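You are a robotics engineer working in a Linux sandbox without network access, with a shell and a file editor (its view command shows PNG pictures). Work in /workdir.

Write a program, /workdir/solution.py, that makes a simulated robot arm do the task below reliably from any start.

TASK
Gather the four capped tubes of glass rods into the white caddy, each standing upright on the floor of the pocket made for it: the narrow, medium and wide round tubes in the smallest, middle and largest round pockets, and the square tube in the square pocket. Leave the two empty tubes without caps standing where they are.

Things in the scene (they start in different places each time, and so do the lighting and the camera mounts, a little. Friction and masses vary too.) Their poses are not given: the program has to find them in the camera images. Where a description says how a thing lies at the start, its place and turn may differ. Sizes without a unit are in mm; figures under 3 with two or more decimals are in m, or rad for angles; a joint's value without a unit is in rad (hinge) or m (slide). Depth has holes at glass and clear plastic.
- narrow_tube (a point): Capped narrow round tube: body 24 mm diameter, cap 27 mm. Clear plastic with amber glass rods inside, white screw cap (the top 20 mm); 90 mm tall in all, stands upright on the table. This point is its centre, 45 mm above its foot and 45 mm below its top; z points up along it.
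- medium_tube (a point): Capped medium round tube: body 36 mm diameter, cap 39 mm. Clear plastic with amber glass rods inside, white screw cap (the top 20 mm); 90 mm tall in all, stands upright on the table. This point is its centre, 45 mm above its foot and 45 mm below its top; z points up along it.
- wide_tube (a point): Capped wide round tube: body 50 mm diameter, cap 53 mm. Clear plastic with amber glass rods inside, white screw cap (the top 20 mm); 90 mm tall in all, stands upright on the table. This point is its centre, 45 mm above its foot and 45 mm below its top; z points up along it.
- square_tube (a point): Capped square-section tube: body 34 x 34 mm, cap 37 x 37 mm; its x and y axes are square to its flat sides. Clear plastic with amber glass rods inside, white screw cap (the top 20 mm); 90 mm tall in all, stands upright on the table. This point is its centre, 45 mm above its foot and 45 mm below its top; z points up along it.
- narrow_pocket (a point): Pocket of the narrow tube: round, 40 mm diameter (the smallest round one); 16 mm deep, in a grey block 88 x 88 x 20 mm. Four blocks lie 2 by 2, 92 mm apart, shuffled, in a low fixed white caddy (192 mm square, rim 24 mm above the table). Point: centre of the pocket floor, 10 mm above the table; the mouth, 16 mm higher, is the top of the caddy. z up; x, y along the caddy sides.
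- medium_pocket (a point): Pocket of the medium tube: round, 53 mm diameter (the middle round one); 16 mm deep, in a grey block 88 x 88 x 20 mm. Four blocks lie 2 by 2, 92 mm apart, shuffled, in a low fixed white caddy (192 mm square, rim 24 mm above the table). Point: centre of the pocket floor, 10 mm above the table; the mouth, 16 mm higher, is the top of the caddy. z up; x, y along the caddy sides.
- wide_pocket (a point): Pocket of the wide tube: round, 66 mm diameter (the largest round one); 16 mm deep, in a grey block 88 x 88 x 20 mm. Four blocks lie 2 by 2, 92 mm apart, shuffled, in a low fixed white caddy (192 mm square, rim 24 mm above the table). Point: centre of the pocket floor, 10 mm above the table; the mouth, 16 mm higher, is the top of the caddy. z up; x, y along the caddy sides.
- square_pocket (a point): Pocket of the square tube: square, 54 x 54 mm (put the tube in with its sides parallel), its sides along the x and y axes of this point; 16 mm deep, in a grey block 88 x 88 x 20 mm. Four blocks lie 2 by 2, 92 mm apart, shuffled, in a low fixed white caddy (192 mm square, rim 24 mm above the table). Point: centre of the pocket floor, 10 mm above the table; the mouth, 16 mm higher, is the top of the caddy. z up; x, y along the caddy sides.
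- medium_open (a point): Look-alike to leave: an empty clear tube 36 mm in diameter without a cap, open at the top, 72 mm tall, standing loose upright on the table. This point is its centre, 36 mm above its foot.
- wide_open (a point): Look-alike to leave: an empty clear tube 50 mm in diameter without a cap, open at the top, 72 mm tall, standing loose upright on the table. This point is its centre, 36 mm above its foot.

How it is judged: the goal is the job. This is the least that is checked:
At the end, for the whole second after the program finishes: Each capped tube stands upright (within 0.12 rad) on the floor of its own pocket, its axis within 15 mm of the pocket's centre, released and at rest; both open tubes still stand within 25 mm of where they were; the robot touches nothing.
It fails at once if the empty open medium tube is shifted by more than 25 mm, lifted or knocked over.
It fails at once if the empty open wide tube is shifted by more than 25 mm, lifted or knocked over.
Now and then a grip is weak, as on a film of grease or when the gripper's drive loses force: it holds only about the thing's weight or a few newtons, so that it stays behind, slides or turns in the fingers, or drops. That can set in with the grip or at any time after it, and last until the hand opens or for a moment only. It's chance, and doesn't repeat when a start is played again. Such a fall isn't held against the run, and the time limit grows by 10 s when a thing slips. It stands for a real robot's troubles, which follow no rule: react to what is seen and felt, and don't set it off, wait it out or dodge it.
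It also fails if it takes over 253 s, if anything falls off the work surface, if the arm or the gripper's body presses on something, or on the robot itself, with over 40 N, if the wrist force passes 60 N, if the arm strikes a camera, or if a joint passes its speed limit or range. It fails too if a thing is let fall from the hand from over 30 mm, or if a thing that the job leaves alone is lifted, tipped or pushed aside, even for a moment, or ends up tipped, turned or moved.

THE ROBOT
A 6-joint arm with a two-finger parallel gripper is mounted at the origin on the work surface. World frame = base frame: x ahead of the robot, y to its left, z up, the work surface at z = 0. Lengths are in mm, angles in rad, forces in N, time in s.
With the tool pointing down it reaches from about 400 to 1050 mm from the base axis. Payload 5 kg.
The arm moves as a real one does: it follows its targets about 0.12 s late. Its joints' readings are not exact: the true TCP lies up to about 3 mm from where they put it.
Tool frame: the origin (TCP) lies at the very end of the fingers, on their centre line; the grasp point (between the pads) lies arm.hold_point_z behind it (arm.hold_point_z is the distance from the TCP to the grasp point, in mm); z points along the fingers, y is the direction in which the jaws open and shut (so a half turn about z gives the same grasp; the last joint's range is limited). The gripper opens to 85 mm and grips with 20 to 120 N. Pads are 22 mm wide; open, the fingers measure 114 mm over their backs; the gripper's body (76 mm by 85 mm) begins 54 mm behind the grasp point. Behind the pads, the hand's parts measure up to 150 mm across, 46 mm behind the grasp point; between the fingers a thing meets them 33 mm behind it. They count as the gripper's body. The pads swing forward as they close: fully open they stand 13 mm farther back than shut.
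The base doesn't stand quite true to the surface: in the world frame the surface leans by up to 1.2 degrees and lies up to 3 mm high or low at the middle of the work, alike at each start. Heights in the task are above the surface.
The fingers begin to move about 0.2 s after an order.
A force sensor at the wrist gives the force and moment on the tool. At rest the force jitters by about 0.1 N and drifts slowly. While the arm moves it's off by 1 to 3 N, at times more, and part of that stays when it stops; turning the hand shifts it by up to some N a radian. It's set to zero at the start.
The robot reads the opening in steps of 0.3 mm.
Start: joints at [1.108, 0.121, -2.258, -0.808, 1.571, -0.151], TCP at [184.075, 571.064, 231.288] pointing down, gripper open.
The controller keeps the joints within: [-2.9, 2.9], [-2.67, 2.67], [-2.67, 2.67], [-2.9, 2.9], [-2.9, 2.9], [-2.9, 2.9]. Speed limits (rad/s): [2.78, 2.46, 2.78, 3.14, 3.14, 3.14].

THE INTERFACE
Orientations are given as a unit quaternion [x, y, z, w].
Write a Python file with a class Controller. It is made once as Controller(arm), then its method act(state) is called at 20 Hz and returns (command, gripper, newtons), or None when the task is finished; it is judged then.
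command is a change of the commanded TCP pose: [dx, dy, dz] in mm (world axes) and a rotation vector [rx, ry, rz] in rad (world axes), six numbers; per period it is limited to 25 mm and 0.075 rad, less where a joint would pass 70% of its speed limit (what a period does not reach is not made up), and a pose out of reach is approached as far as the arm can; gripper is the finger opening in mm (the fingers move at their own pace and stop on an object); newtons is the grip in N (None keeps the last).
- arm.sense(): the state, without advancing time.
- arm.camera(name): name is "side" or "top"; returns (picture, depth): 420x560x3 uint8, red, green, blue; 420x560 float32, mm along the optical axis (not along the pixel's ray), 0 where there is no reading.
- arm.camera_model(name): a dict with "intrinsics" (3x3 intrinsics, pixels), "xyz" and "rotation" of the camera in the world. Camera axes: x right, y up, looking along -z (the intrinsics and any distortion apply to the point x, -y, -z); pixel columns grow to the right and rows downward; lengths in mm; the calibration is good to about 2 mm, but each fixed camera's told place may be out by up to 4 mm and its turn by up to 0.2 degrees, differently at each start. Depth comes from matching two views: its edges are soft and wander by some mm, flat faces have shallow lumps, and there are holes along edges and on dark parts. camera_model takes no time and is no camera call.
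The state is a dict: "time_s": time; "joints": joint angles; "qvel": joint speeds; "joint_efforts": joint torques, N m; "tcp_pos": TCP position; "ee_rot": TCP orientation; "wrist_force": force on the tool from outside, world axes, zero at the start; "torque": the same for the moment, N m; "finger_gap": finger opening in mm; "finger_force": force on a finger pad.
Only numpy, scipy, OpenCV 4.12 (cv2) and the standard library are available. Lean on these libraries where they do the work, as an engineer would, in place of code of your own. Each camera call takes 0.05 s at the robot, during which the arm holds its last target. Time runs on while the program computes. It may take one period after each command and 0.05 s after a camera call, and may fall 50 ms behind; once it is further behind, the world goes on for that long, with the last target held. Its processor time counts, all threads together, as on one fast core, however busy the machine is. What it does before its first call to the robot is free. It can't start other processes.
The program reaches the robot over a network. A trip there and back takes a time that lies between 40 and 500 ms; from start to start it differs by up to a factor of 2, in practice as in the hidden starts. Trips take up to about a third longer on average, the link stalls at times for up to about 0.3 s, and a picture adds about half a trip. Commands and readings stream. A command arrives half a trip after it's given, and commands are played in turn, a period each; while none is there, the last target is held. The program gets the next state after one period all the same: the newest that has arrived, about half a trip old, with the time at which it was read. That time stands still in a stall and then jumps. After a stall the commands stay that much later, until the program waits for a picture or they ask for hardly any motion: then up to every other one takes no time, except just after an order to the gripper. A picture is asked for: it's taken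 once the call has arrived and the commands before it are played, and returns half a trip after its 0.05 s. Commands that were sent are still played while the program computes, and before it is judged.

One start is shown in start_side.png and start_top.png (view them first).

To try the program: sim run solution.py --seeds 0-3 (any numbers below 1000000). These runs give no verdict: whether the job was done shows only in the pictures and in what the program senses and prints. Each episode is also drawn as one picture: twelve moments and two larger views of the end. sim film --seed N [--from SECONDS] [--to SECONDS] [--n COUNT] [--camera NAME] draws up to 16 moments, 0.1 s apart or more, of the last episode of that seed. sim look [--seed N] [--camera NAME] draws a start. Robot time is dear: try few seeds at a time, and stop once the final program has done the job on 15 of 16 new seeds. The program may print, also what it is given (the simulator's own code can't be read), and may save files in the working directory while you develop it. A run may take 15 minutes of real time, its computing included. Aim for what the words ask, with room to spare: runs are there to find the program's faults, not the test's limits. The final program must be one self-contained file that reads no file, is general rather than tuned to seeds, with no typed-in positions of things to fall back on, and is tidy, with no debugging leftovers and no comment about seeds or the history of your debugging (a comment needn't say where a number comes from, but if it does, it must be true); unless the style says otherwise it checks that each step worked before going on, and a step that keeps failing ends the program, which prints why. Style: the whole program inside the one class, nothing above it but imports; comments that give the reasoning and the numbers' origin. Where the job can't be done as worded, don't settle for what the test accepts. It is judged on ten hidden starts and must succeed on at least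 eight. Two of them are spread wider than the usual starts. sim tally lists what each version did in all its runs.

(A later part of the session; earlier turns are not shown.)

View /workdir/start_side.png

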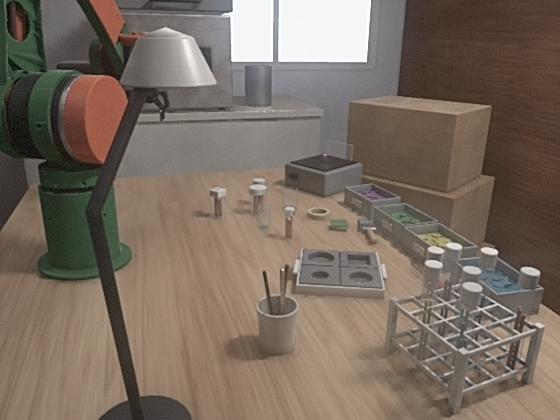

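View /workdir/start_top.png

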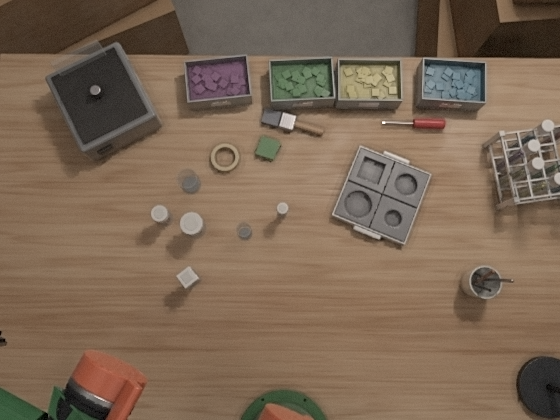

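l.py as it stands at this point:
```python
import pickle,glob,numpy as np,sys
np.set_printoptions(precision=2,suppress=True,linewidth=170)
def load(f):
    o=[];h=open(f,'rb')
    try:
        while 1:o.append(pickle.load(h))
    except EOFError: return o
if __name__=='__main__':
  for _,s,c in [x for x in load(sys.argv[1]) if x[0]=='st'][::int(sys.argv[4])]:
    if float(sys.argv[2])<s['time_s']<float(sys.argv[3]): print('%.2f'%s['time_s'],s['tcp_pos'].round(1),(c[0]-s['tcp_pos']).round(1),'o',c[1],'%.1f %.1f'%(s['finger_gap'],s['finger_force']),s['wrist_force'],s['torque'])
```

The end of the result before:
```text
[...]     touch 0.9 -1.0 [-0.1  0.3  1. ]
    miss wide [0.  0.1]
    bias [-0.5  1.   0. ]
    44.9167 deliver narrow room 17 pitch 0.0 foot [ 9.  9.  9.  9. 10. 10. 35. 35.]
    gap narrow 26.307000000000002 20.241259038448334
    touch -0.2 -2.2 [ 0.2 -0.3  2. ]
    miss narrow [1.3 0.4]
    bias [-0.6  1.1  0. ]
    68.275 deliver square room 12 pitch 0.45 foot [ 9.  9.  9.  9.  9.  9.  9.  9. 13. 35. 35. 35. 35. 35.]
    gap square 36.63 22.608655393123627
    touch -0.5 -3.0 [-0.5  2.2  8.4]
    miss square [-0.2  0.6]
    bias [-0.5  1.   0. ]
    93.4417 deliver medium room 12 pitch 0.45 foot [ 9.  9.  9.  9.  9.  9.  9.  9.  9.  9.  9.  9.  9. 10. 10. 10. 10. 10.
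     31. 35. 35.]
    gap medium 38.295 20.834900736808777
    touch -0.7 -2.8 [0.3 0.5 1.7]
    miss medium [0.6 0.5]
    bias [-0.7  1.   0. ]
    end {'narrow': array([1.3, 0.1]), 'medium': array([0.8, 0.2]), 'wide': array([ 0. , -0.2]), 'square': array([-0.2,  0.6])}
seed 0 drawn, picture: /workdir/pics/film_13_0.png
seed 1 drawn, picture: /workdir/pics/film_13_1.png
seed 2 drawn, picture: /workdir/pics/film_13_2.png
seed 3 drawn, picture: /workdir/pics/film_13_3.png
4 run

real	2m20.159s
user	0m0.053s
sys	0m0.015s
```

```bash
cd /workdir; python3 l.py data/r18998_5635.pkl 48 58.5 2; cat > pk.py <<'E'
from l import *
for f in sys.argv[1:]:
    S=[x for x in load(f) if x[0]=='st'];last=-9;print(f)
    F=np.array([np.linalg.norm(x[1]['wrist_force']) for x in S])
    for i,(_,s,c) in enumerate(S):
        if F[i]>9 and F[i]==F[max(i-15,0):i+15].max() and s['time_s']>last+.5: last=s['time_s'];print(' %.1f'%last,s['wrist_force'],s['tcp_pos'].round(),c[1],s['finger_gap'],round(s['finger_force']))
E
python3 pk.py data/r18998*
```

```bash
cd /workdir; sim film --seed 0 --from 49.5 --to 58 --n 12 --camera side
```

```text
48.07 [579.5 132.6 107.1] [-0.  -0.4 -6.2] o 55.0 54.9 0.0 [ 0.86 -0.46 -0.4 ] [ 0.02 -0.22 -0.01]
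48.18 [579.6 132.5 107.1] [ -0.1  -0.2 -10.5] o 55.0 54.9 0.0 [ 0.72 -0.58 -0.35] [ 0.03 -0.22 -0.01]
48.27 [579.7 132.5 107.2] [ -0.2  -0.2 -15.5] o 55.0 54.9 0.0 [ 0.5  -0.66 -0.29] [ 0.03 -0.22 -0.  ]
48.38 [580.  132.6 106.9] [ -0.5  -0.2 -20.2] o 55.0 54.9 0.0 [ 0.76 -0.33 -0.03] [ 0.02 -0.22  0.  ]
48.48 [580.5 132.6 105.6] [ -1.   -0.2 -24. ] o 55.0 54.9 0.0 [ 0.96 -0.43 -0.21] [ 0.02 -0.22  0.  ]
48.58 [581.  132.6 102.9] [ -1.5  -0.2 -26.2] o 55.0 54.9 0.0 [ 0.23 -0.62  0.21] [ 0.02 -0.21 -0.  ]
48.67 [581.1 132.7  99.1] [ -1.6  -0.2 -27.4] o 55.0 54.9 0.0 [ 0.85 -0.81  0.08] [ 0.04 -0.22 -0.01]
48.78 [580.2 132.6  92.5] [ -0.6  -0.  -25.6] o 55.0 54.9 0.0 [ 0.21 -0.16 -0.95] [ 0.03 -0.23 -0.  ]
48.88 [579.5 132.5  87.3] [  0.    0.1 -24.1] o 55.0 54.9 0.0 [ 0.4  -0.63 -0.54] [ 0.04 -0.22 -0.01]
48.98 [579.5 132.5  82.2] [  0.1   0.1 -21.7] o 55.0 54.9 0.0 [ 1.21 -1.01 -0.04] [ 0.03 -0.22  0.  ]
49.08 [579.7 132.5  77.6] [ -0.2   0.1 -18.5] o 55.0 54.9 0.0 [ 1.05 -1.46  0.1 ] [ 0.03 -0.22 -0.  ]
49.17 [579.8 132.5  72.9] [ -0.3   0.1 -14.2] o 55.0 54.9 0.0 [ 0.06 -0.3  -0.04] [ 0.03 -0.21  0.  ]
49.27 [579.7 132.5  68. ] [-0.2  0.1 -9.3] o 55.0 54.9 0.0 [ 0.45 -0.02 -0.44] [ 0.02 -0.22  0.  ]
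49.37 [579.5 132.5  64. ] [ 0.1  0.1 -5.3] o 55.0 54.9 0.0 [ 0.62 -0.23  0.05] [ 0.03 -0.22 -0.  ]
49.48 [579.4 132.5  60.6] [ 0.2  0.1 -1.9] o 55.0 54.9 0.0 [ 0.68 -0.6  -0.34] [ 0.03 -0.23  0.  ]
49.55 [579.5 132.5  59.6] [ 0.1  0.1 -1. ] o 55.0 54.9 0.0 [ 0.61 -0.56 -0.49] [ 0.03 -0.23  0.  ]
49.67 [579.7 132.7  59.2] [-0.2 -0.1 -0.5] o 15.0 54.9 0.0 [ 0.86 -0.59 -0.4 ] [ 0.03 -0.24  0.  ]
49.76 [579.8 132.8  59.3] [-0.2 -0.2 -0.6] o 15.0 54.9 0.0 [ 0.57 -0.53 -0.35] [ 0.03 -0.23 -0.  ]
49.88 [579.8 132.8  59.3] [-0.2 -0.2 -0.6] o 15.0 54.9 0.0 [ 0.56 -0.5  -0.36] [ 0.02 -0.22 -0.  ]
49.97 [579.8 132.9  59.3] [-0.2 -0.3 -0.6] o 15.0 54.9 0.0 [ 0.61 -0.55 -0.48] [ 0.02 -0.22 -0.  ]
50.08 [579.8 132.9  59.3] [-0.2 -0.3 -0.6] o 15.0 54.9 0.0 [ 0.66 -0.61 -0.51] [ 0.02 -0.23  0.  ]
50.18 [579.8 132.9  59.3] [-0.2 -0.3 -0.6] o 15.0 54.6 0.0 [ 0.6  -0.64 -0.43] [ 0.03 -0.22 -0.  ]
50.27 [579.8 132.9  59.3] [-0.2 -0.3 -0.6] o 15.0 41.6 0.0 [ 0.62 -0.57 -0.61] [ 0.03 -0.23  0.01]
50.36 [579.8 132.9  59.3] [-0.2 -0.3 -0.6] o 15.0 29.3 0.0 [ 0.63 -0.67 -0.51] [ 0.03 -0.23 -0.01]
50.48 [579.9 132.9  59.4] [-0.3 -0.3 -0.7] o 15.0 26.3 19.8 [ 0.21 -0.4   1.99] [ 0.03 -0.03 -0.01]
50.58 [579.9 132.9  59.3] [-0.3 -0.3 -0.4] o 15.0 26.3 19.7 [ 0.59 -0.59  0.37] [-0.01 -0.19 -0.  ]
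50.67 [579.8 132.9  59.3] [-0.2 -0.3  0.7] o 15.0 27.0 2.4 [ 0.64 -0.25 -0.15] [ 0.02 -0.23 -0.  ]
50.73 [579.7 132.9  59.2] [-0.2 -0.3  2.7] o 15.0 27.0 1.7 [ 0.59 -0.52 -0.14] [ 0.01 -0.23 -0.  ]
50.88 [579.7 132.9  59.2] [-0.2 -0.3  4.7] o 15.0 27.0 1.6 [ 0.67 -0.51 -0.29] [ 0.03 -0.23  0.01]
50.98 [579.7 132.9  59.2] [-0.2 -0.3  6.7] o 15.0 27.0 1.6 [ 0.68 -0.47 -0.33] [ 0.02 -0.23 -0.  ]
51.08 [579.7 132.9  59.3] [-0.2 -0.4  8. ] o 15.0 27.0 1.6 [ 0.77 -0.51 -0.22] [ 0.02 -0.23  0.  ]
51.18 [579.5 132.9  59.2] [ 0.  -0.3  8.5] o 15.0 27.0 1.6 [ 0.83 -0.55 -0.17] [ 0.02 -0.24  0.01]
51.28 [578.9 132.8  59.8] [-1.2 -1.2  7.9] o 15.0 27.0 1.6 [ 0.75 -0.4  -0.57] [ 0.02 -0.26  0.01]
51.38 [579.  132.8  61.8] [-5.3 -3.5  5.8] o 15.0 27.0 1.6 [ 1.09 -0.69 -0.57] [ 0.02 -0.25  0.  ]
51.48 [579.5 132.9  65. ] [-12.   -7.3   2.6] o 15.0 27.0 1.5 [ 0.64  0.08 -0.84] [ 0.02 -0.23 -0.  ]
51.58 [579.7 132.9  67.2] [-20.7 -12.7   0.4] o 15.0 27.0 1.5 [ 0.94 -0.24 -0.49] [ 0.03 -0.23 -0.  ]
51.66 [579.7 132.9  68.3] [-30.6 -19.4  -0.8] o 15.0 27.0 1.4 [ 0.5  -0.48 -0.71] [ 0.03 -0.22  0.  ]
51.78 [578.7 132.6  68.6] [-39.1 -26.3  -1.2] o 15.0 27.0 1.4 [ 0.98 -0.12 -0.18] [ 0.04 -0.26 -0.01]
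51.86 [575.9 131.4  67.9] [-45.5 -32.8  -0.6] o 15.0 27.0 1.5 [ 0.72 -0.69 -0.26] [ 0.07 -0.25 -0.01]
51.98 [568.4 127.3  67.1] [-46.9 -36.7   0.1] o 15.0 27.0 1.6 [ 0.33 -0.27 -0.55] [ 0.08 -0.23 -0.01]
52.08 [560.3 122.1  67.3] [-47.4 -39.7  -0.2] o 15.0 26.3 21.8 [ 0.66 -0.02 -1.39] [ 0.04 -0.26 -0.  ]
52.16 [552.6 116.7  67.8] [-48.3 -42.6  -0.7] o 15.0 26.3 21.8 [ 0.68 -0.08 -1.1 ] [ 0.03 -0.25 -0.  ]
52.27 [542.1 108.8  68.2] [-46.3 -43.   -0.8] o 15.0 26.3 21.8 [ 0.29 -0.42 -1.27] [ 0.03 -0.26 -0.01]
52.37 [533.1 101.2  68.3] [-45.2 -43.3   1.1] o 15.0 26.3 21.8 [ 0.31 -0.63 -1.57] [ 0.02 -0.25  0.  ]
52.48 [523.7  92.6  68. ] [-43.4 -42.3   4.9] o 15.0 26.3 21.8 [ 0.76 -1.43 -0.4 ] [ 0.02 -0.26  0.  ]
52.55 [517.1  86.5  67.7] [-44.1 -43.4  10.4] o 15.0 26.3 21.8 [ 1.33 -1.38 -0.79] [ 0.03 -0.26 -0.01]
52.67 [507.   76.8  67.4] [-40.9 -40.9  16.3] o 15.0 26.3 21.8 [ 1.33  0.04 -1.36] [ 0.02 -0.27 -0.  ]
52.76 [499.1  69.2  67.5] [-40.1 -40.9  20.9] o 15.0 26.3 21.8 [ 1.01  0.25 -1.34] [ 0.01 -0.26 -0.  ]
52.88 [489.1  59.8  68.6] [-37.  -40.   22.6] o 15.0 26.3 21.8 [ 1.    0.22 -0.62] [ 0.01 -0.25 -0.02]
52.98 [481.7  52.2  71.9] [-35.9 -41.8  20.6] o 15.0 26.3 21.8 [ 0.28 -1.5  -0.42] [ 0.01 -0.27 -0.  ]
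53.07 [475.3  45.5  76.6] [-34.6 -45.5  15.8] o 15.0 26.3 21.8 [ 0.23 -0.51 -0.89] [ 0.01 -0.24 -0.01]
53.18 [467.7  37.1  84.1] [-30.6 -48.2   8.3] o 15.0 26.3 21.8 [ 0.87 -0.45 -0.14] [ 0.   -0.27  0.  ]
53.28 [461.5  29.5  89.8] [-26.7 -52.    2.4] o 15.0 26.3 21.8 [ 0.3  -1.88 -0.4 ] [-0.   -0.26 -0.  ]
53.36 [456.4  23.3  92.6] [-23.1 -56.9  -0.4] o 15.0 26.3 21.8 [ 0.28  0.01 -0.82] [ 0.   -0.24 -0.01]
53.46 [449.4  14.3  93.9] [-16.9 -56.4  -1.8] o 15.0 26.3 21.8 [ 0.04 -0.51  0.76] [-0.   -0.25 -0.01]
53.58 [441.7   2.6  92.9] [ -9.9 -50.7  -0.9] o 15.0 26.3 21.8 [ 0.11 -0.61 -1.63] [-0.01 -0.25 -0.01]
53.67 [437.7  -7.4  92.1] [ -6.3 -44.   -0.1] o 15.0 26.3 21.8 [ 1.17  0.43 -0.88] [-0.04 -0.25 -0.01]
53.77 [435.  -19.7  91.8] [ -3.7 -32.3   0.2] o 15.0 26.3 21.9 [ 0.35 -0.18 -0.46] [ 0.01 -0.23 -0.  ]
53.88 [433.6 -31.9  92.1] [ -2.3 -20.1  -0.1] o 15.0 26.3 21.9 [ 0.6  -1.58 -1.14] [-0.06 -0.27  0.01]
53.97 [433.  -39.6  92.2] [ -1.7 -12.4  -0.3] o 15.0 26.3 21.9 [ 1.01 -1.05 -1.46] [-0.07 -0.27  0.  ]
54.07 [432.3 -46.3  92.3] [-1.  -5.7 -0.3] o 15.0 26.3 21.9 [ 0.49 -1.33 -0.16] [-0.07 -0.26  0.  ]
54.17 [431.7 -50.2  92.3] [-0.5 -1.9 -0.3] o 15.0 26.3 21.9 [ 0.43 -1.62 -0.73] [-0.07 -0.26 -0.01]
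54.28 [431.4 -51.5  92.3] [-0.2 -0.5 -0.5] o 15.0 26.3 21.9 [ 0.72 -0.88 -0.62] [-0.06 -0.26 -0.  ]
54.37 [431.4 -51.4  92.3] [-0.1 -0.6 -1.6] o 15.0 26.3 21.9 [ 0.58 -0.6  -0.73] [-0.04 -0.26 -0.  ]
54.48 [431.5 -51.5  92.4] [-0.2 -0.5 -2.9] o 15.0 26.3 21.9 [ 0.51 -0.64 -0.78] [-0.05 -0.26 -0.02]
54.58 [431.5 -51.5  92.4] [-0.2 -0.5 -4.1] o 15.0 26.3 21.9 [ 0.57 -0.59 -0.65] [-0.05 -0.25 -0.01]
54.67 [431.5 -51.5  92.4] [-0.2 -0.5 -5.3] o 15.0 26.3 21.9 [ 0.61 -0.73 -0.62] [-0.05 -0.26 -0.  ]
54.78 [431.7 -51.6  92.6] [-0.5 -0.4 -6.6] o 15.0 26.3 21.9 [ 0.61 -0.6  -0.59] [-0.05 -0.25 -0.01]
54.88 [432.2 -51.7  92.5] [-0.9 -0.3 -7.8] o 15.0 26.3 21.9 [ 0.57 -0.71 -0.64] [-0.04 -0.25  0.  ]
54.98 [432.  -51.6  91.2] [-0.7 -0.3 -7.6] o 15.0 26.3 21.9 [ 0.25 -0.58 -0.62] [-0.05 -0.25  0.01]
55.08 [431.5 -51.6  89.2] [-0.2 -0.3 -5.9] o 15.0 26.3 22.5 [-1.65 -0.78  8.16] [0.01 0.47 0.01]
55.16 [432.2 -52.   88.5] [-0.9  0.  -3.6] o 15.0 26.3 23.9 [-4.97 -2.63 29.26] [-0.06  2.24  0.03]
55.28 [432.8 -52.2  87.6] [-1.5  0.2 -0.6] o 15.0 26.3 25.9 [-8.32  2.4  46.97] [ 0.95  3.71 -0.06]
55.37 [433.1 -52.3  86.9] [-1.8  0.3  1.8] o 15.0 26.3 25.9 [-7.67  2.2  44.29] [ 0.83  3.51 -0.05]
55.47 [433.4 -52.4  85.9] [-2.1  0.4  3.3] o 15.0 26.3 24.7 [-2.95 -0.1  27.03] [ 0.19  1.86 -0.01]
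55.58 [433.1 -52.4  84.8] [-1.8  0.4  4.4] o 15.0 26.3 26.4 [-6.77 -0.89 41.81] [ 0.11  3.17 -0.  ]
55.67 [432.5 -52.3  84.9] [-1.2  0.3  4.4] o 15.0 26.3 25.1 [-3.26 -2.54 24.25] [-0.35  1.58  0.05]
55.77 [430.9 -51.8  85.7] [ 0.3 -0.2  3.5] o 15.0 26.3 23.5 [ 0.46 -0.51 -1.14] [-0.05 -0.25  0.  ]
55.88 [430.8 -51.8  88. ] [ 0.4 -0.2  1.3] o 15.0 26.3 23.5 [ 0.48 -0.5  -1.25] [-0.06 -0.25  0.  ]
55.98 [431.3 -51.9  89.7] [-0.  -0.1 -0.5] o 15.0 26.3 23.5 [ 0.2  -0.91 -0.8 ] [-0.06 -0.26 -0.  ]
56.06 [431.4 -51.8  90. ] [-0.1 -0.1 -0.8] o 45.0 26.3 23.5 [ 0.7  -0.8  -0.86] [-0.05 -0.26  0.  ]
56.17 [431.2 -51.7  89.8] [ 0.1 -0.3 -0.6] o 45.0 26.3 23.5 [ 0.6  -0.77 -1.16] [-0.07 -0.26 -0.  ]
56.24 [431.1 -51.7  89.6] [ 0.2 -0.3 -0.4] o 45.0 26.3 23.5 [ 0.54 -1.02 -1.22] [-0.07 -0.27  0.  ]
56.38 [430.9 -51.6  89.4] [ 0.3 -0.4 -0.2] o 45.0 26.3 23.5 [ 0.73 -0.88 -1.13] [-0.06 -0.26 -0.  ]
56.48 [430.9 -51.6  89.4] [ 0.4 -0.4 -0.2] o 45.0 26.3 23.5 [ 0.61 -0.93 -1.08] [-0.07 -0.26 -0.  ]
56.58 [430.9 -51.6  89.4] [ 0.4 -0.4 -0.2] o 45.0 26.3 23.5 [ 0.7  -0.95 -1.17] [-0.06 -0.26  0.01]
56.65 [430.9 -51.5  89.4] [ 0.4 -0.5 -0.2] o 45.0 34.6 0.0 [ 0.55 -0.72 -0.35] [-0.05 -0.23 -0.01]
56.75 [431.1 -51.6  89.5] [ 0.2 -0.4 -0.3] o 45.0 45.0 0.0 [ 0.69 -1.   -0.3 ] [-0.06 -0.23 -0.  ]
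56.88 [431.3 -51.7  89.6] [-0.  -0.3 -0.4] o 45.0 45.0 0.0 [ 0.52 -0.87 -0.3 ] [-0.06 -0.24 -0.  ]
56.98 [431.4 -51.7  89.6] [-0.1 -0.3  0. ] o 45.0 45.0 0.0 [ 0.57 -0.85 -0.27] [-0.06 -0.23 -0.  ]
57.06 [431.4 -51.7  89.7] [-0.1 -0.3  2.2] o 45.0 45.0 0.0 [ 0.47 -0.9  -0.24] [-0.07 -0.23  0.  ]
57.17 [431.4 -51.7  89.7] [-0.1 -0.4  6.2] o 45.0 45.0 0.0 [ 0.6  -0.95 -0.47] [-0.07 -0.23 -0.  ]
57.27 [431.4 -51.6  89.6] [-0.1 -0.5 12. ] o 45.0 45.0 0.0 [ 0.51 -1.   -0.36] [-0.05 -0.23  0.01]
57.38 [431.4 -51.6  89.6] [-0.1 -0.5 19.6] o 45.0 45.0 0.0 [ 0.56 -0.95 -0.35] [-0.06 -0.23  0.  ]
57.48 [430.9 -51.5  89.4] [ 0.3 -0.7 27.8] o 45.0 45.0 0.0 [ 0.86 -0.82 -0.42] [-0.06 -0.24  0.  ]
57.58 [430.2 -51.4  90.4] [ 1.  -0.9 33.8] o 45.0 45.0 0.0 [ 0.62 -0.83 -0.42] [-0.06 -0.23 -0.  ]
57.67 [430.2 -51.4  93.7] [ 1.  -1.  35.5] o 45.0 45.0 0.0 [-0.42 -1.12 -0.96] [-0.05 -0.23  0.  ]
57.77 [430.8 -51.6 100. ] [ 0.5 -0.8 32.5] o 45.0 45.0 0.0 [ 0.52 -0.56 -0.18] [-0.07 -0.25  0.  ]
57.88 [431.4 -51.8 108.1] [-0.1 -0.6 26. ] o 45.0 45.0 0.0 [ 0.9  -1.36 -1.06] [-0.06 -0.23 -0.  ]
57.98 [432.  -52.  116.9] [-0.7 -0.4 19.1] o 45.0 45.0 0.0 [ 0.71 -0.08 -0.59] [-0.04 -0.24 -0.  ]
58.08 [432.7 -52.3 125.7] [-0.4  2.8 16.1] o 45.0 45.0 0.0 [ 0.81 -0.66  0.25] [-0.05 -0.22 -0.  ]
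58.18 [432.8 -52.4 131.1] [ 2.6 12.5 16.4] o 45.0 45.0 0.0 [ 0.14 -0.89  0.45] [-0.04 -0.22 -0.  ]
58.27 [432.3 -52.2 133.5] [ 8.  28.9 19.8] o 45.0 45.0 0.0 [ 0.1  -0.58  0.15] [-0.05 -0.22  0.01]
58.36 [431.8 -52.1 134.4] [14.5 52.2 24.8] o 45.0 45.0 0.0 [ 0.57 -0.54  0.17] [-0.05 -0.22 -0.  ]
58.48 [430.3 -51.7 134.6] [22.4 81.6 25.9] o 45.0 45.0 0.0 [ 0.7  -1.13 -0.47] [-0.07 -0.24 -0.  ]
data/r18998_5635.pkl
 37.5 [-6.14  1.16 40.8 ] [ 398. -136.   67.] 57.0 38.295 23
 55.3 [-8.32  2.4  46.97] [433. -52.  88.] 15.0 26.307000000000002 26
 79.8 [-7.92  1.22 39.39] [ 481. -169.   68.] 55.0 36.63 26
 94.2 [-32.34  -7.07  19.14] [ 704. -513.   56.] 45.0 54.945 0
data/r18998_5637.pkl
 41.2 [-4.78  3.94 23.27] [ 480. -243.   69.] 55.0 36.63 26
 64.2 [-3.86  0.42 20.  ] [ 509. -155.   70.] 45.0 26.307000000000002 22
 76.6 [-0.16 -2.33 12.59] [461. 230.  62.] 41.0 52.281 20
 87.0 [-4.8   2.75 17.87] [ 596. -185.   70.] 71.0 52.281 23
 112.1 [-4.85  1.7  18.85] [ 566. -272.   69.] 57.0 38.295 22
data/r18998_5638.pkl
 19.0 [-3.34 -0.26  9.41] [446. 105.  55.] 71.0 52.614000000000004 20
 32.2 [-3.25 -0.29  9.42] [449. 105.  55.] 41.0 52.614000000000004 20
 41.2 [-10.99   5.36  36.49] [ 561. -127.   64.] 71.0 52.281 24
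 64.3 [-4.    1.2  20.47] [ 682. -182.   63.] 57.0 38.295 21
 88.9 [-4.19  2.23 26.17] [ 593. -213.   63.] 45.0 26.307000000000002 21
 112.3 [-4.36  0.79 32.4 ] [644. -97.  65.] 55.0 36.963 20
data/r18998_5640.pkl
 37.7 [-7.72  2.65 32.5 ] [ 565. -147.   69.] 71.0 52.281 23
 61.2 [-2.7   2.67 25.48] [ 479. -155.   67.] 45.0 26.307000000000002 22
 86.0 [-7.85  9.   48.36] [ 476. -247.   67.] 55.0 36.63 28
 112.9 [-3.41  4.75 31.22] [ 569. -237.   68.] 57.0 38.295 22
```

```text
picture: /workdir/pics/part_1_0.png
```

View /workdir/pics/part_1_0.png

```bash
cd /workdir; python3 l.py data/r18998_5640.pkl 82.5 87 2;  python3 l.py data/r18998_5640.pkl 111 113.5 1
```

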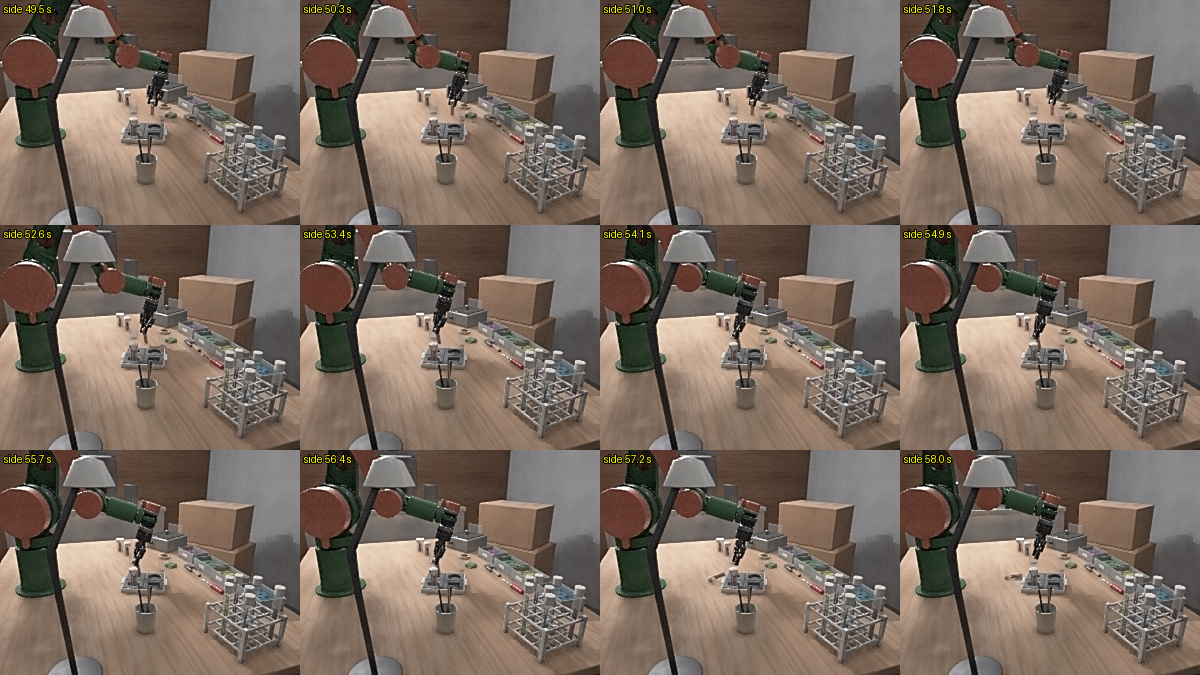

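```text
82.55 [ 475.3 -246.4   82.3] [-0.3 -0.2 -7.5] o 25.0 36.6 22.4 [-0.05 -0.55 -1.19] [ 0.01 -0.38 -0.01]
82.65 [ 475.2 -246.4   81. ] [-0.2 -0.2 -7.5] o 25.0 36.6 22.4 [-0.3  -0.59 -0.93] [ 0.01 -0.37  0.  ]
82.77 [ 475.2 -246.3   79.6] [-0.2 -0.2 -7.3] o 25.0 36.6 22.4 [-0.24 -0.46 -0.97] [ 0.01 -0.38  0.  ]
82.87 [ 475.2 -246.3   78.4] [-0.2 -0.2 -6.9] o 25.0 36.6 22.4 [ 0.09 -0.43 -0.84] [ 0.01 -0.38 -0.  ]
82.97 [ 475.2 -246.3   77.2] [-0.2 -0.3 -5.9] o 25.0 36.6 22.4 [ 0.   -0.32 -0.95] [ 0.02 -0.37 -0.  ]
83.07 [ 475.2 -246.3   76. ] [-0.2 -0.3 -4.6] o 25.0 36.6 22.4 [-0.16  0.14 -1.24] [ 0.02 -0.37  0.01]
83.16 [ 475.2 -246.3   74.9] [-0.2 -0.3 -3.5] o 25.0 36.6 22.4 [ 0.1  -0.05 -1.26] [ 0.02 -0.38 -0.01]
83.17 [ 475.2 -246.3   74.8] [-0.2 -0.3 -3.4] o 25.0 36.6 22.4 [ 0.38 -0.04 -1.33] [ 0.02 -0.38  0.  ]
83.37 [ 475.1 -246.2   72.4] [-0.1 -0.3 -1.1] o 25.0 36.6 22.4 [-0.15  0.01 -1.28] [ 0.01 -0.37  0.  ]
83.45 [ 475.  -246.2   71.7] [-0.  -0.4 -0.5] o 25.0 36.6 22.4 [ 0.24 -0.27 -1.33] [ 0.01 -0.37  0.  ]
83.55 [ 475.  -246.2   71.5] [-0.  -0.4 -0.6] o 25.0 36.6 22.4 [ 0.21 -0.25 -1.15] [ 0.01 -0.38 -0.  ]
83.63 [ 475.  -246.2   71.5] [-0.  -0.4 -0.9] o 25.0 36.6 22.4 [ 0.01 -0.1  -1.26] [ 0.02 -0.38 -0.  ]
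83.75 [ 475.1 -246.2   71.6] [-0.  -0.4 -1.3] o 25.0 36.6 22.4 [ 0.05 -0.25 -1.18] [ 0.01 -0.37 -0.  ]
83.86 [ 475.  -246.2   71.5] [-0.  -0.4 -1.5] o 25.0 36.6 22.4 [ 0.08 -0.19 -1.25] [ 0.02 -0.38  0.  ]
83.89 [ 475.1 -246.2   71.5] [-0.  -0.4 -1.8] o 25.0 36.6 22.4 [ 0.15 -0.25 -1.31] [ 0.01 -0.38 -0.  ]
83.89 [ 475.1 -246.2   71.5] [-0.  -0.4 -2.1] o 25.0 36.6 22.4 [ 0.15 -0.25 -1.31] [ 0.01 -0.38 -0.  ]
84.15 [ 475.5 -246.4   71.8] [-0.4 -0.1 -2.7] o 25.0 36.6 22.4 [ 0.26 -0.09 -1.19] [ 0.01 -0.38 -0.  ]
84.25 [ 475.5 -246.4   71.6] [-0.5 -0.1 -2.8] o 25.0 36.6 22.4 [ 0.07  0.   -1.25] [ 0.01 -0.37  0.  ]
84.33 [ 475.4 -246.3   71.3] [-0.4 -0.2 -2.8] o 25.0 36.6 22.4 [ 0.2  -0.19 -1.08] [ 0.02 -0.37 -0.01]
84.45 [ 475.3 -246.3   70.9] [-0.3 -0.3 -2.8] o 25.0 36.6 22.4 [ 0.44 -0.02 -1.15] [ 0.01 -0.38 -0.01]
84.56 [ 475.3 -246.2   70.6] [-0.2 -0.4 -2.7] o 25.0 36.6 22.4 [ 0.13 -0.14 -1.25] [ 0.02 -0.38  0.  ]
84.67 [ 475.2 -246.2   70.1] [-0.1 -0.4 -2.6] o 25.0 36.6 22.4 [ 0.12 -0.29 -1.2 ] [ 0.01 -0.37 -0.  ]
84.76 [ 475.2 -246.2   69.8] [-0.2 -0.4 -2.5] o 25.0 36.6 22.4 [ 0.12 -0.48 -0.96] [ 0.02 -0.38 -0.  ]
84.87 [ 475.2 -246.2   69.5] [-0.2 -0.4 -2.5] o 25.0 36.6 22.4 [ 0.04 -0.35 -0.85] [ 0.02 -0.38 -0.  ]
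84.95 [ 475.2 -246.2   69.3] [-0.2 -0.4 -2.6] o 25.0 36.6 22.4 [ 0.14 -0.15 -0.96] [ 0.02 -0.37  0.  ]
85.05 [ 475.3 -246.2   69.1] [-0.2 -0.3 -2.7] o 25.0 36.6 22.4 [ 0.07 -0.27 -0.84] [ 0.01 -0.38 -0.01]
85.16 [ 475.3 -246.3   68.8] [-0.3 -0.3 -2.7] o 25.0 36.6 22.4 [-0.05 -0.28 -0.95] [ 0.01 -0.37 -0.  ]
85.22 [ 475.3 -246.2   68.5] [-0.2 -0.3 -2.7] o 25.0 36.6 22.4 [-0.15 -0.38 -0.74] [ 0.01 -0.38  0.  ]
85.37 [ 475.1 -246.1   68. ] [-0.1 -0.4 -2.5] o 25.0 36.6 22.4 [-0.05 -0.05 -0.94] [ 0.02 -0.37 -0.01]
85.47 [ 475.3 -246.2   67.8] [-0.2 -0.3 -2.1] o 25.0 36.6 23.3 [-0.46  2.17  8.41] [ 0.4   0.47 -0.19]
85.57 [ 475.5 -246.3   67.8] [-0.4 -0.2 -0.6] o 25.0 36.6 23.9 [-2.89  2.77 15.36] [ 0.49  1.48 -0.25]
85.66 [ 475.6 -246.5   67.7] [-0.6 -0.1  0.1] o 25.0 36.6 24.5 [-3.92  3.51 20.54] [ 0.71  2.05 -0.33]
85.74 [ 475.8 -246.6   67.7] [-0.7  0.   0.1] o 55.0 36.6 25.3 [-5.11  4.77 27.39] [ 0.96  2.84 -0.42]
85.87 [ 476.  -246.8   67.6] [-0.9  0.2  0.2] o 55.0 36.6 26.0 [-5.37  5.36 33.76] [ 0.92  3.26 -0.45]
85.97 [ 476.2 -247.    67.6] [-1.1  0.4  0.2] o 55.0 36.6 27.0 [-6.91  7.03 41.87] [ 1.25  4.16 -0.61]
86.05 [ 476.3 -247.1   67.5] [-1.2  0.5  0.3] o 55.0 36.6 27.8 [-7.85  9.   48.36] [ 1.57  4.77 -0.74]
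86.17 [ 476.3 -247.1   67.5] [-1.2  0.5  0.4] o 55.0 36.6 27.1 [-6.17  7.06 42.8 ] [ 1.25  4.03 -0.59]
86.24 [ 475.9 -246.9   67.6] [-0.9  0.3  0.3] o 55.0 36.6 24.3 [ 2.75 -2.94 15.4 ] [-0.75  0.31  0.22]
86.37 [ 475.1 -246.4   67.7] [-0.1 -0.2  0.1] o 55.0 36.6 22.6 [ 0.14 -0.21 -0.54] [-0.   -0.37  0.  ]
86.42 [ 475.  -246.3   67.7] [-0.  -0.3  0.1] o 55.0 36.6 22.6 [ 0.16 -0.09 -0.85] [ 0.02 -0.38 -0.  ]
86.57 [ 474.9 -246.2   67.7] [ 0.1 -0.3  0.1] o 55.0 52.3 0.0 [ 0.14 -0.04 -0.03] [ 0.   -0.31 -0.01]
86.65 [ 475.  -246.2   67.9] [ 0.1 -0.3 -0. ] o 55.0 54.9 0.0 [-0.04 -0.18 -0.28] [ 0.01 -0.3  -0.  ]
86.77 [ 475.  -246.2   68.1] [-0.  -0.4 -0.2] o 55.0 54.9 0.0 [-0.   -0.16  0.02] [ 0.01 -0.31 -0.  ]
86.86 [ 475.1 -246.2   68.2] [-0.1 -0.4  0.9] o 55.0 54.9 0.0 [ 0.09 -0.28 -0.27] [ 0.02 -0.31 -0.  ]
86.95 [ 475.1 -246.2   68.2] [-0.1 -0.4  4. ] o 55.0 54.9 0.0 [-0.12 -0.25 -0.14] [ 0.01 -0.3  -0.01]
111.03 [ 567.8 -236.7   71.8] [-0.2 -0.2 -2.2] o 27.0 38.3 20.6 [ 0.3  -0.45 -1.04] [-0.16 -0.35 -0.  ]
111.03 [ 567.8 -236.7   71.8] [-0.2 -0.2 -2.4] o 27.0 38.3 20.6 [ 0.3  -0.45 -1.04] [-0.16 -0.35 -0.  ]
111.12 [ 567.9 -236.8   71.9] [-0.3 -0.1 -2.6] o 27.0 38.3 20.6 [ 0.13 -0.46 -0.95] [-0.16 -0.33 -0.  ]
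111.18 [ 568.  -236.9   71.9] [-0.4 -0.1 -2.8] o 27.0 38.3 20.6 [-0.04 -0.47 -0.93] [-0.17 -0.33 -0.  ]
111.23 [ 568.  -236.9   71.7] [-0.4 -0.  -2.8] o 27.0 38.3 20.6 [ 0.27 -0.45 -1.11] [-0.16 -0.34  0.  ]
111.27 [ 568.  -236.9   71.6] [-0.4 -0.  -2.8] o 27.0 38.3 20.6 [ 0.15 -0.3  -1.11] [-0.16 -0.33 -0.  ]
111.33 [ 567.9 -236.8   71.2] [-0.4 -0.1 -2.6] o 27.0 38.3 20.6 [ 0.12 -0.56 -1.11] [-0.16 -0.33  0.  ]
111.39 [ 567.8 -236.8   70.8] [-0.2 -0.2 -2.4] o 27.0 38.3 20.6 [-0.08 -0.33 -1.15] [-0.16 -0.34 -0.  ]
111.42 [ 567.7 -236.7   70.7] [-0.1 -0.2 -2.3] o 27.0 38.3 20.6 [-0.   -0.18 -1.01] [-0.16 -0.34 -0.  ]
111.49 [ 567.7 -236.7   70.3] [-0.1 -0.3 -2.1] o 27.0 38.3 20.6 [ 0.24  0.06 -1.13] [-0.16 -0.34 -0.01]
111.53 [ 567.6 -236.7   70.1] [-0.  -0.3 -2.1] o 27.0 38.3 20.6 [ 0.2  -0.14 -1.  ] [-0.15 -0.34 -0.  ]
111.59 [ 567.7 -236.7   70. ] [-0.1 -0.3 -2.1] o 27.0 38.3 20.6 [ 0.08 -0.14 -1.18] [-0.16 -0.34  0.01]
111.62 [ 567.7 -236.7   69.9] [-0.1 -0.2 -2.2] o 27.0 38.3 20.6 [ 0.07  0.01 -1.34] [-0.16 -0.34  0.  ]
111.67 [ 567.7 -236.7   69.8] [-0.1 -0.2 -2.2] o 27.0 38.3 20.6 [-0.05 -0.01 -1.06] [-0.16 -0.34  0.  ]
111.73 [ 567.7 -236.7   69.7] [-0.1 -0.2 -2.2] o 27.0 38.3 20.6 [ 0.04 -0.1  -1.12] [-0.16 -0.35 -0.01]
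111.78 [ 567.7 -236.7   69.5] [-0.2 -0.2 -2.2] o 27.0 38.3 20.6 [ 0.08  0.09 -1.2 ] [-0.16 -0.34 -0.01]
111.81 [ 567.8 -236.8   69.5] [-0.2 -0.2 -2.4] o 27.0 38.3 20.6 [ 0.08 -0.03 -1.12] [-0.15 -0.34 -0.  ]
111.88 [ 567.8 -236.8   69.3] [-0.2 -0.1 -2.3] o 27.0 38.3 20.6 [ 0.3   0.05 -1.08] [-0.16 -0.34 -0.01]
111.93 [ 567.8 -236.8   69.1] [-0.2 -0.2 -2.3] o 27.0 38.3 20.6 [ 0.21 -0.27 -1.07] [-0.16 -0.34  0.01]
111.98 [ 567.7 -236.7   68.9] [-0.1 -0.2 -2.2] o 27.0 38.3 20.6 [ 0.06 -0.26 -1.25] [-0.16 -0.34 -0.  ]
112.04 [ 567.6 -236.7   68.7] [-0.1 -0.2 -2.1] o 27.0 38.3 20.6 [ 0.05 -0.1  -1.13] [-0.16 -0.34 -0.01]
112.08 [ 567.6 -236.7   68.6] [-0.  -0.3 -2.2] o 27.0 38.3 20.6 [ 0.05 -0.1  -1.21] [-0.15 -0.34  0.01]
112.10 [ 567.7 -236.7   68.5] [-0.1 -0.3 -2.3] o 27.0 38.3 20.6 [ 0.02 -0.13 -1.33] [-0.15 -0.34  0.  ]
112.18 [ 567.7 -236.7   68.2] [-0.1 -0.2 -2.1] o 27.0 38.3 20.6 [ 0.07  0.03 -1.2 ] [-0.15 -0.34  0.  ]
112.21 [ 567.7 -236.7   68.2] [-0.1 -0.2 -2.2] o 27.0 38.3 20.6 [ 0.23 -0.2  -1.38] [-0.16 -0.34 -0.  ]
112.28 [ 567.7 -236.7   68. ] [-0.1 -0.2 -2.2] o 27.0 38.3 20.6 [-0.09  0.04 -1.28] [-0.16 -0.34 -0.  ]
112.30 [ 567.7 -236.7   68. ] [-0.1 -0.2 -2.3] o 27.0 38.3 20.6 [-0.01 -0.03 -1.16] [-0.15 -0.34 -0.01]
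112.35 [ 567.8 -236.7   67.8] [-0.2 -0.2 -1.8] o 27.0 38.3 20.8 [0.31 0.46 1.74] [-0.02 -0.16 -0.04]
112.43 [ 567.9 -236.9   67.8] [-0.4 -0.1 -1.1] o 27.0 38.3 21.1 [0.48 1.41 7.31] [ 0.35  0.23 -0.13]
112.49 [ 568.1 -236.9   67.7] [-0.5 -0.  -0.4] o 27.0 38.3 21.3 [ 0.2   2.06 10.16] [ 0.55  0.47 -0.16]
112.53 [ 568.1 -237.    67.7] [-0.5  0.   0. ] o 27.0 38.3 21.4 [ 0.1   2.38 11.86] [ 0.66  0.6  -0.18]
112.57 [ 568.2 -237.    67.7] [-0.6  0.1  0.1] o 27.0 38.3 21.5 [-0.2   2.8  13.83] [ 0.81  0.79 -0.21]
112.62 [ 568.3 -237.    67.7] [-0.7  0.1  0.1] o 57.0 38.3 21.7 [-0.45  3.43 17.1 ] [ 1.    1.12 -0.23]
112.69 [ 568.5 -237.1   67.7] [-0.9  0.1  0.2] o 57.0 38.3 22.0 [-1.56  3.7  21.38] [ 1.13  1.57 -0.21]
112.72 [ 568.5 -237.1   67.7] [-0.9  0.2  0.2] o 57.0 38.3 22.1 [-1.94  3.86 22.89] [ 1.21  1.74 -0.21]
112.77 [ 568.6 -237.1   67.6] [-1.   0.2  0.2] o 57.0 38.3 22.2 [-2.59  4.15 26.21] [ 1.39  2.06 -0.22]
112.84 [ 568.7 -237.2   67.6] [-1.2  0.2  0.3] o 57.0 38.3 22.4 [-3.39  4.82 30.43] [ 1.64  2.49 -0.26]
112.88 [ 568.8 -237.2   67.6] [-1.2  0.3  0.3] o 57.0 38.3 22.4 [-3.41  4.75 31.22] [ 1.67  2.59 -0.24]
112.92 [ 568.8 -237.2   67.6] [-1.2  0.3  0.2] o 57.0 38.3 22.4 [-3.49  4.73 31.21] [ 1.65  2.59 -0.24]
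112.99 [ 568.7 -237.1   67.6] [-1.1  0.2  0.2] o 57.0 38.3 22.4 [-3.24  4.24 28.55] [ 1.46  2.34 -0.22]
113.04 [ 568.4 -237.    67.7] [-0.8  0.1  0.2] o 57.0 38.3 21.9 [-1.98  2.79 20.09] [ 0.9   1.51 -0.17]
113.08 [ 568.2 -236.9   67.7] [-0.6 -0.1  0.1] o 57.0 38.3 21.4 [-0.87  1.3  10.94] [ 0.35  0.67 -0.08]
113.13 [ 568.  -236.7   67.8] [-0.4 -0.2  0.1] o 57.0 38.3 21.0 [-0.31 -0.06  4.43] [-0.03  0.16 -0.  ]
113.19 [ 567.9 -236.7   67.8] [-0.3 -0.2  0.1] o 57.0 38.3 21.0 [-0.19 -0.4   4.54] [-0.11  0.15  0.01]
113.24 [ 567.9 -236.7   67.8] [-0.3 -0.2  0.1] o 57.0 38.3 21.0 [-0.18 -0.36  4.6 ] [-0.1   0.14  0.02]
113.28 [ 567.8 -236.7   67.7] [-0.2 -0.3  0.1] o 57.0 42.0 0.0 [-0.15 -0.03 -0.35] [-0.12 -0.28 -0.01]
113.32 [ 567.8 -236.6   67.7] [-0.2 -0.3  0.1] o 57.0 48.0 0.0 [ 0.02 -0.09 -0.51] [-0.13 -0.27 -0.01]
113.37 [ 567.7 -236.6   67.6] [-0.1 -0.4  0.2] o 57.0 55.3 0.0 [-0.24 -0.04 -0.55] [-0.14 -0.27 -0.  ]
113.42 [ 567.6 -236.5   67.6] [-0.  -0.4  0.2] o 57.0 56.9 0.0 [-0.02  0.01 -0.25] [-0.13 -0.28  0.  ]
113.47 [ 567.6 -236.5   67.6] [ 0.  -0.4  0.2] o 57.0 56.9 0.0 [-0.1  -0.14 -0.37] [-0.13 -0.29  0.  ]
```

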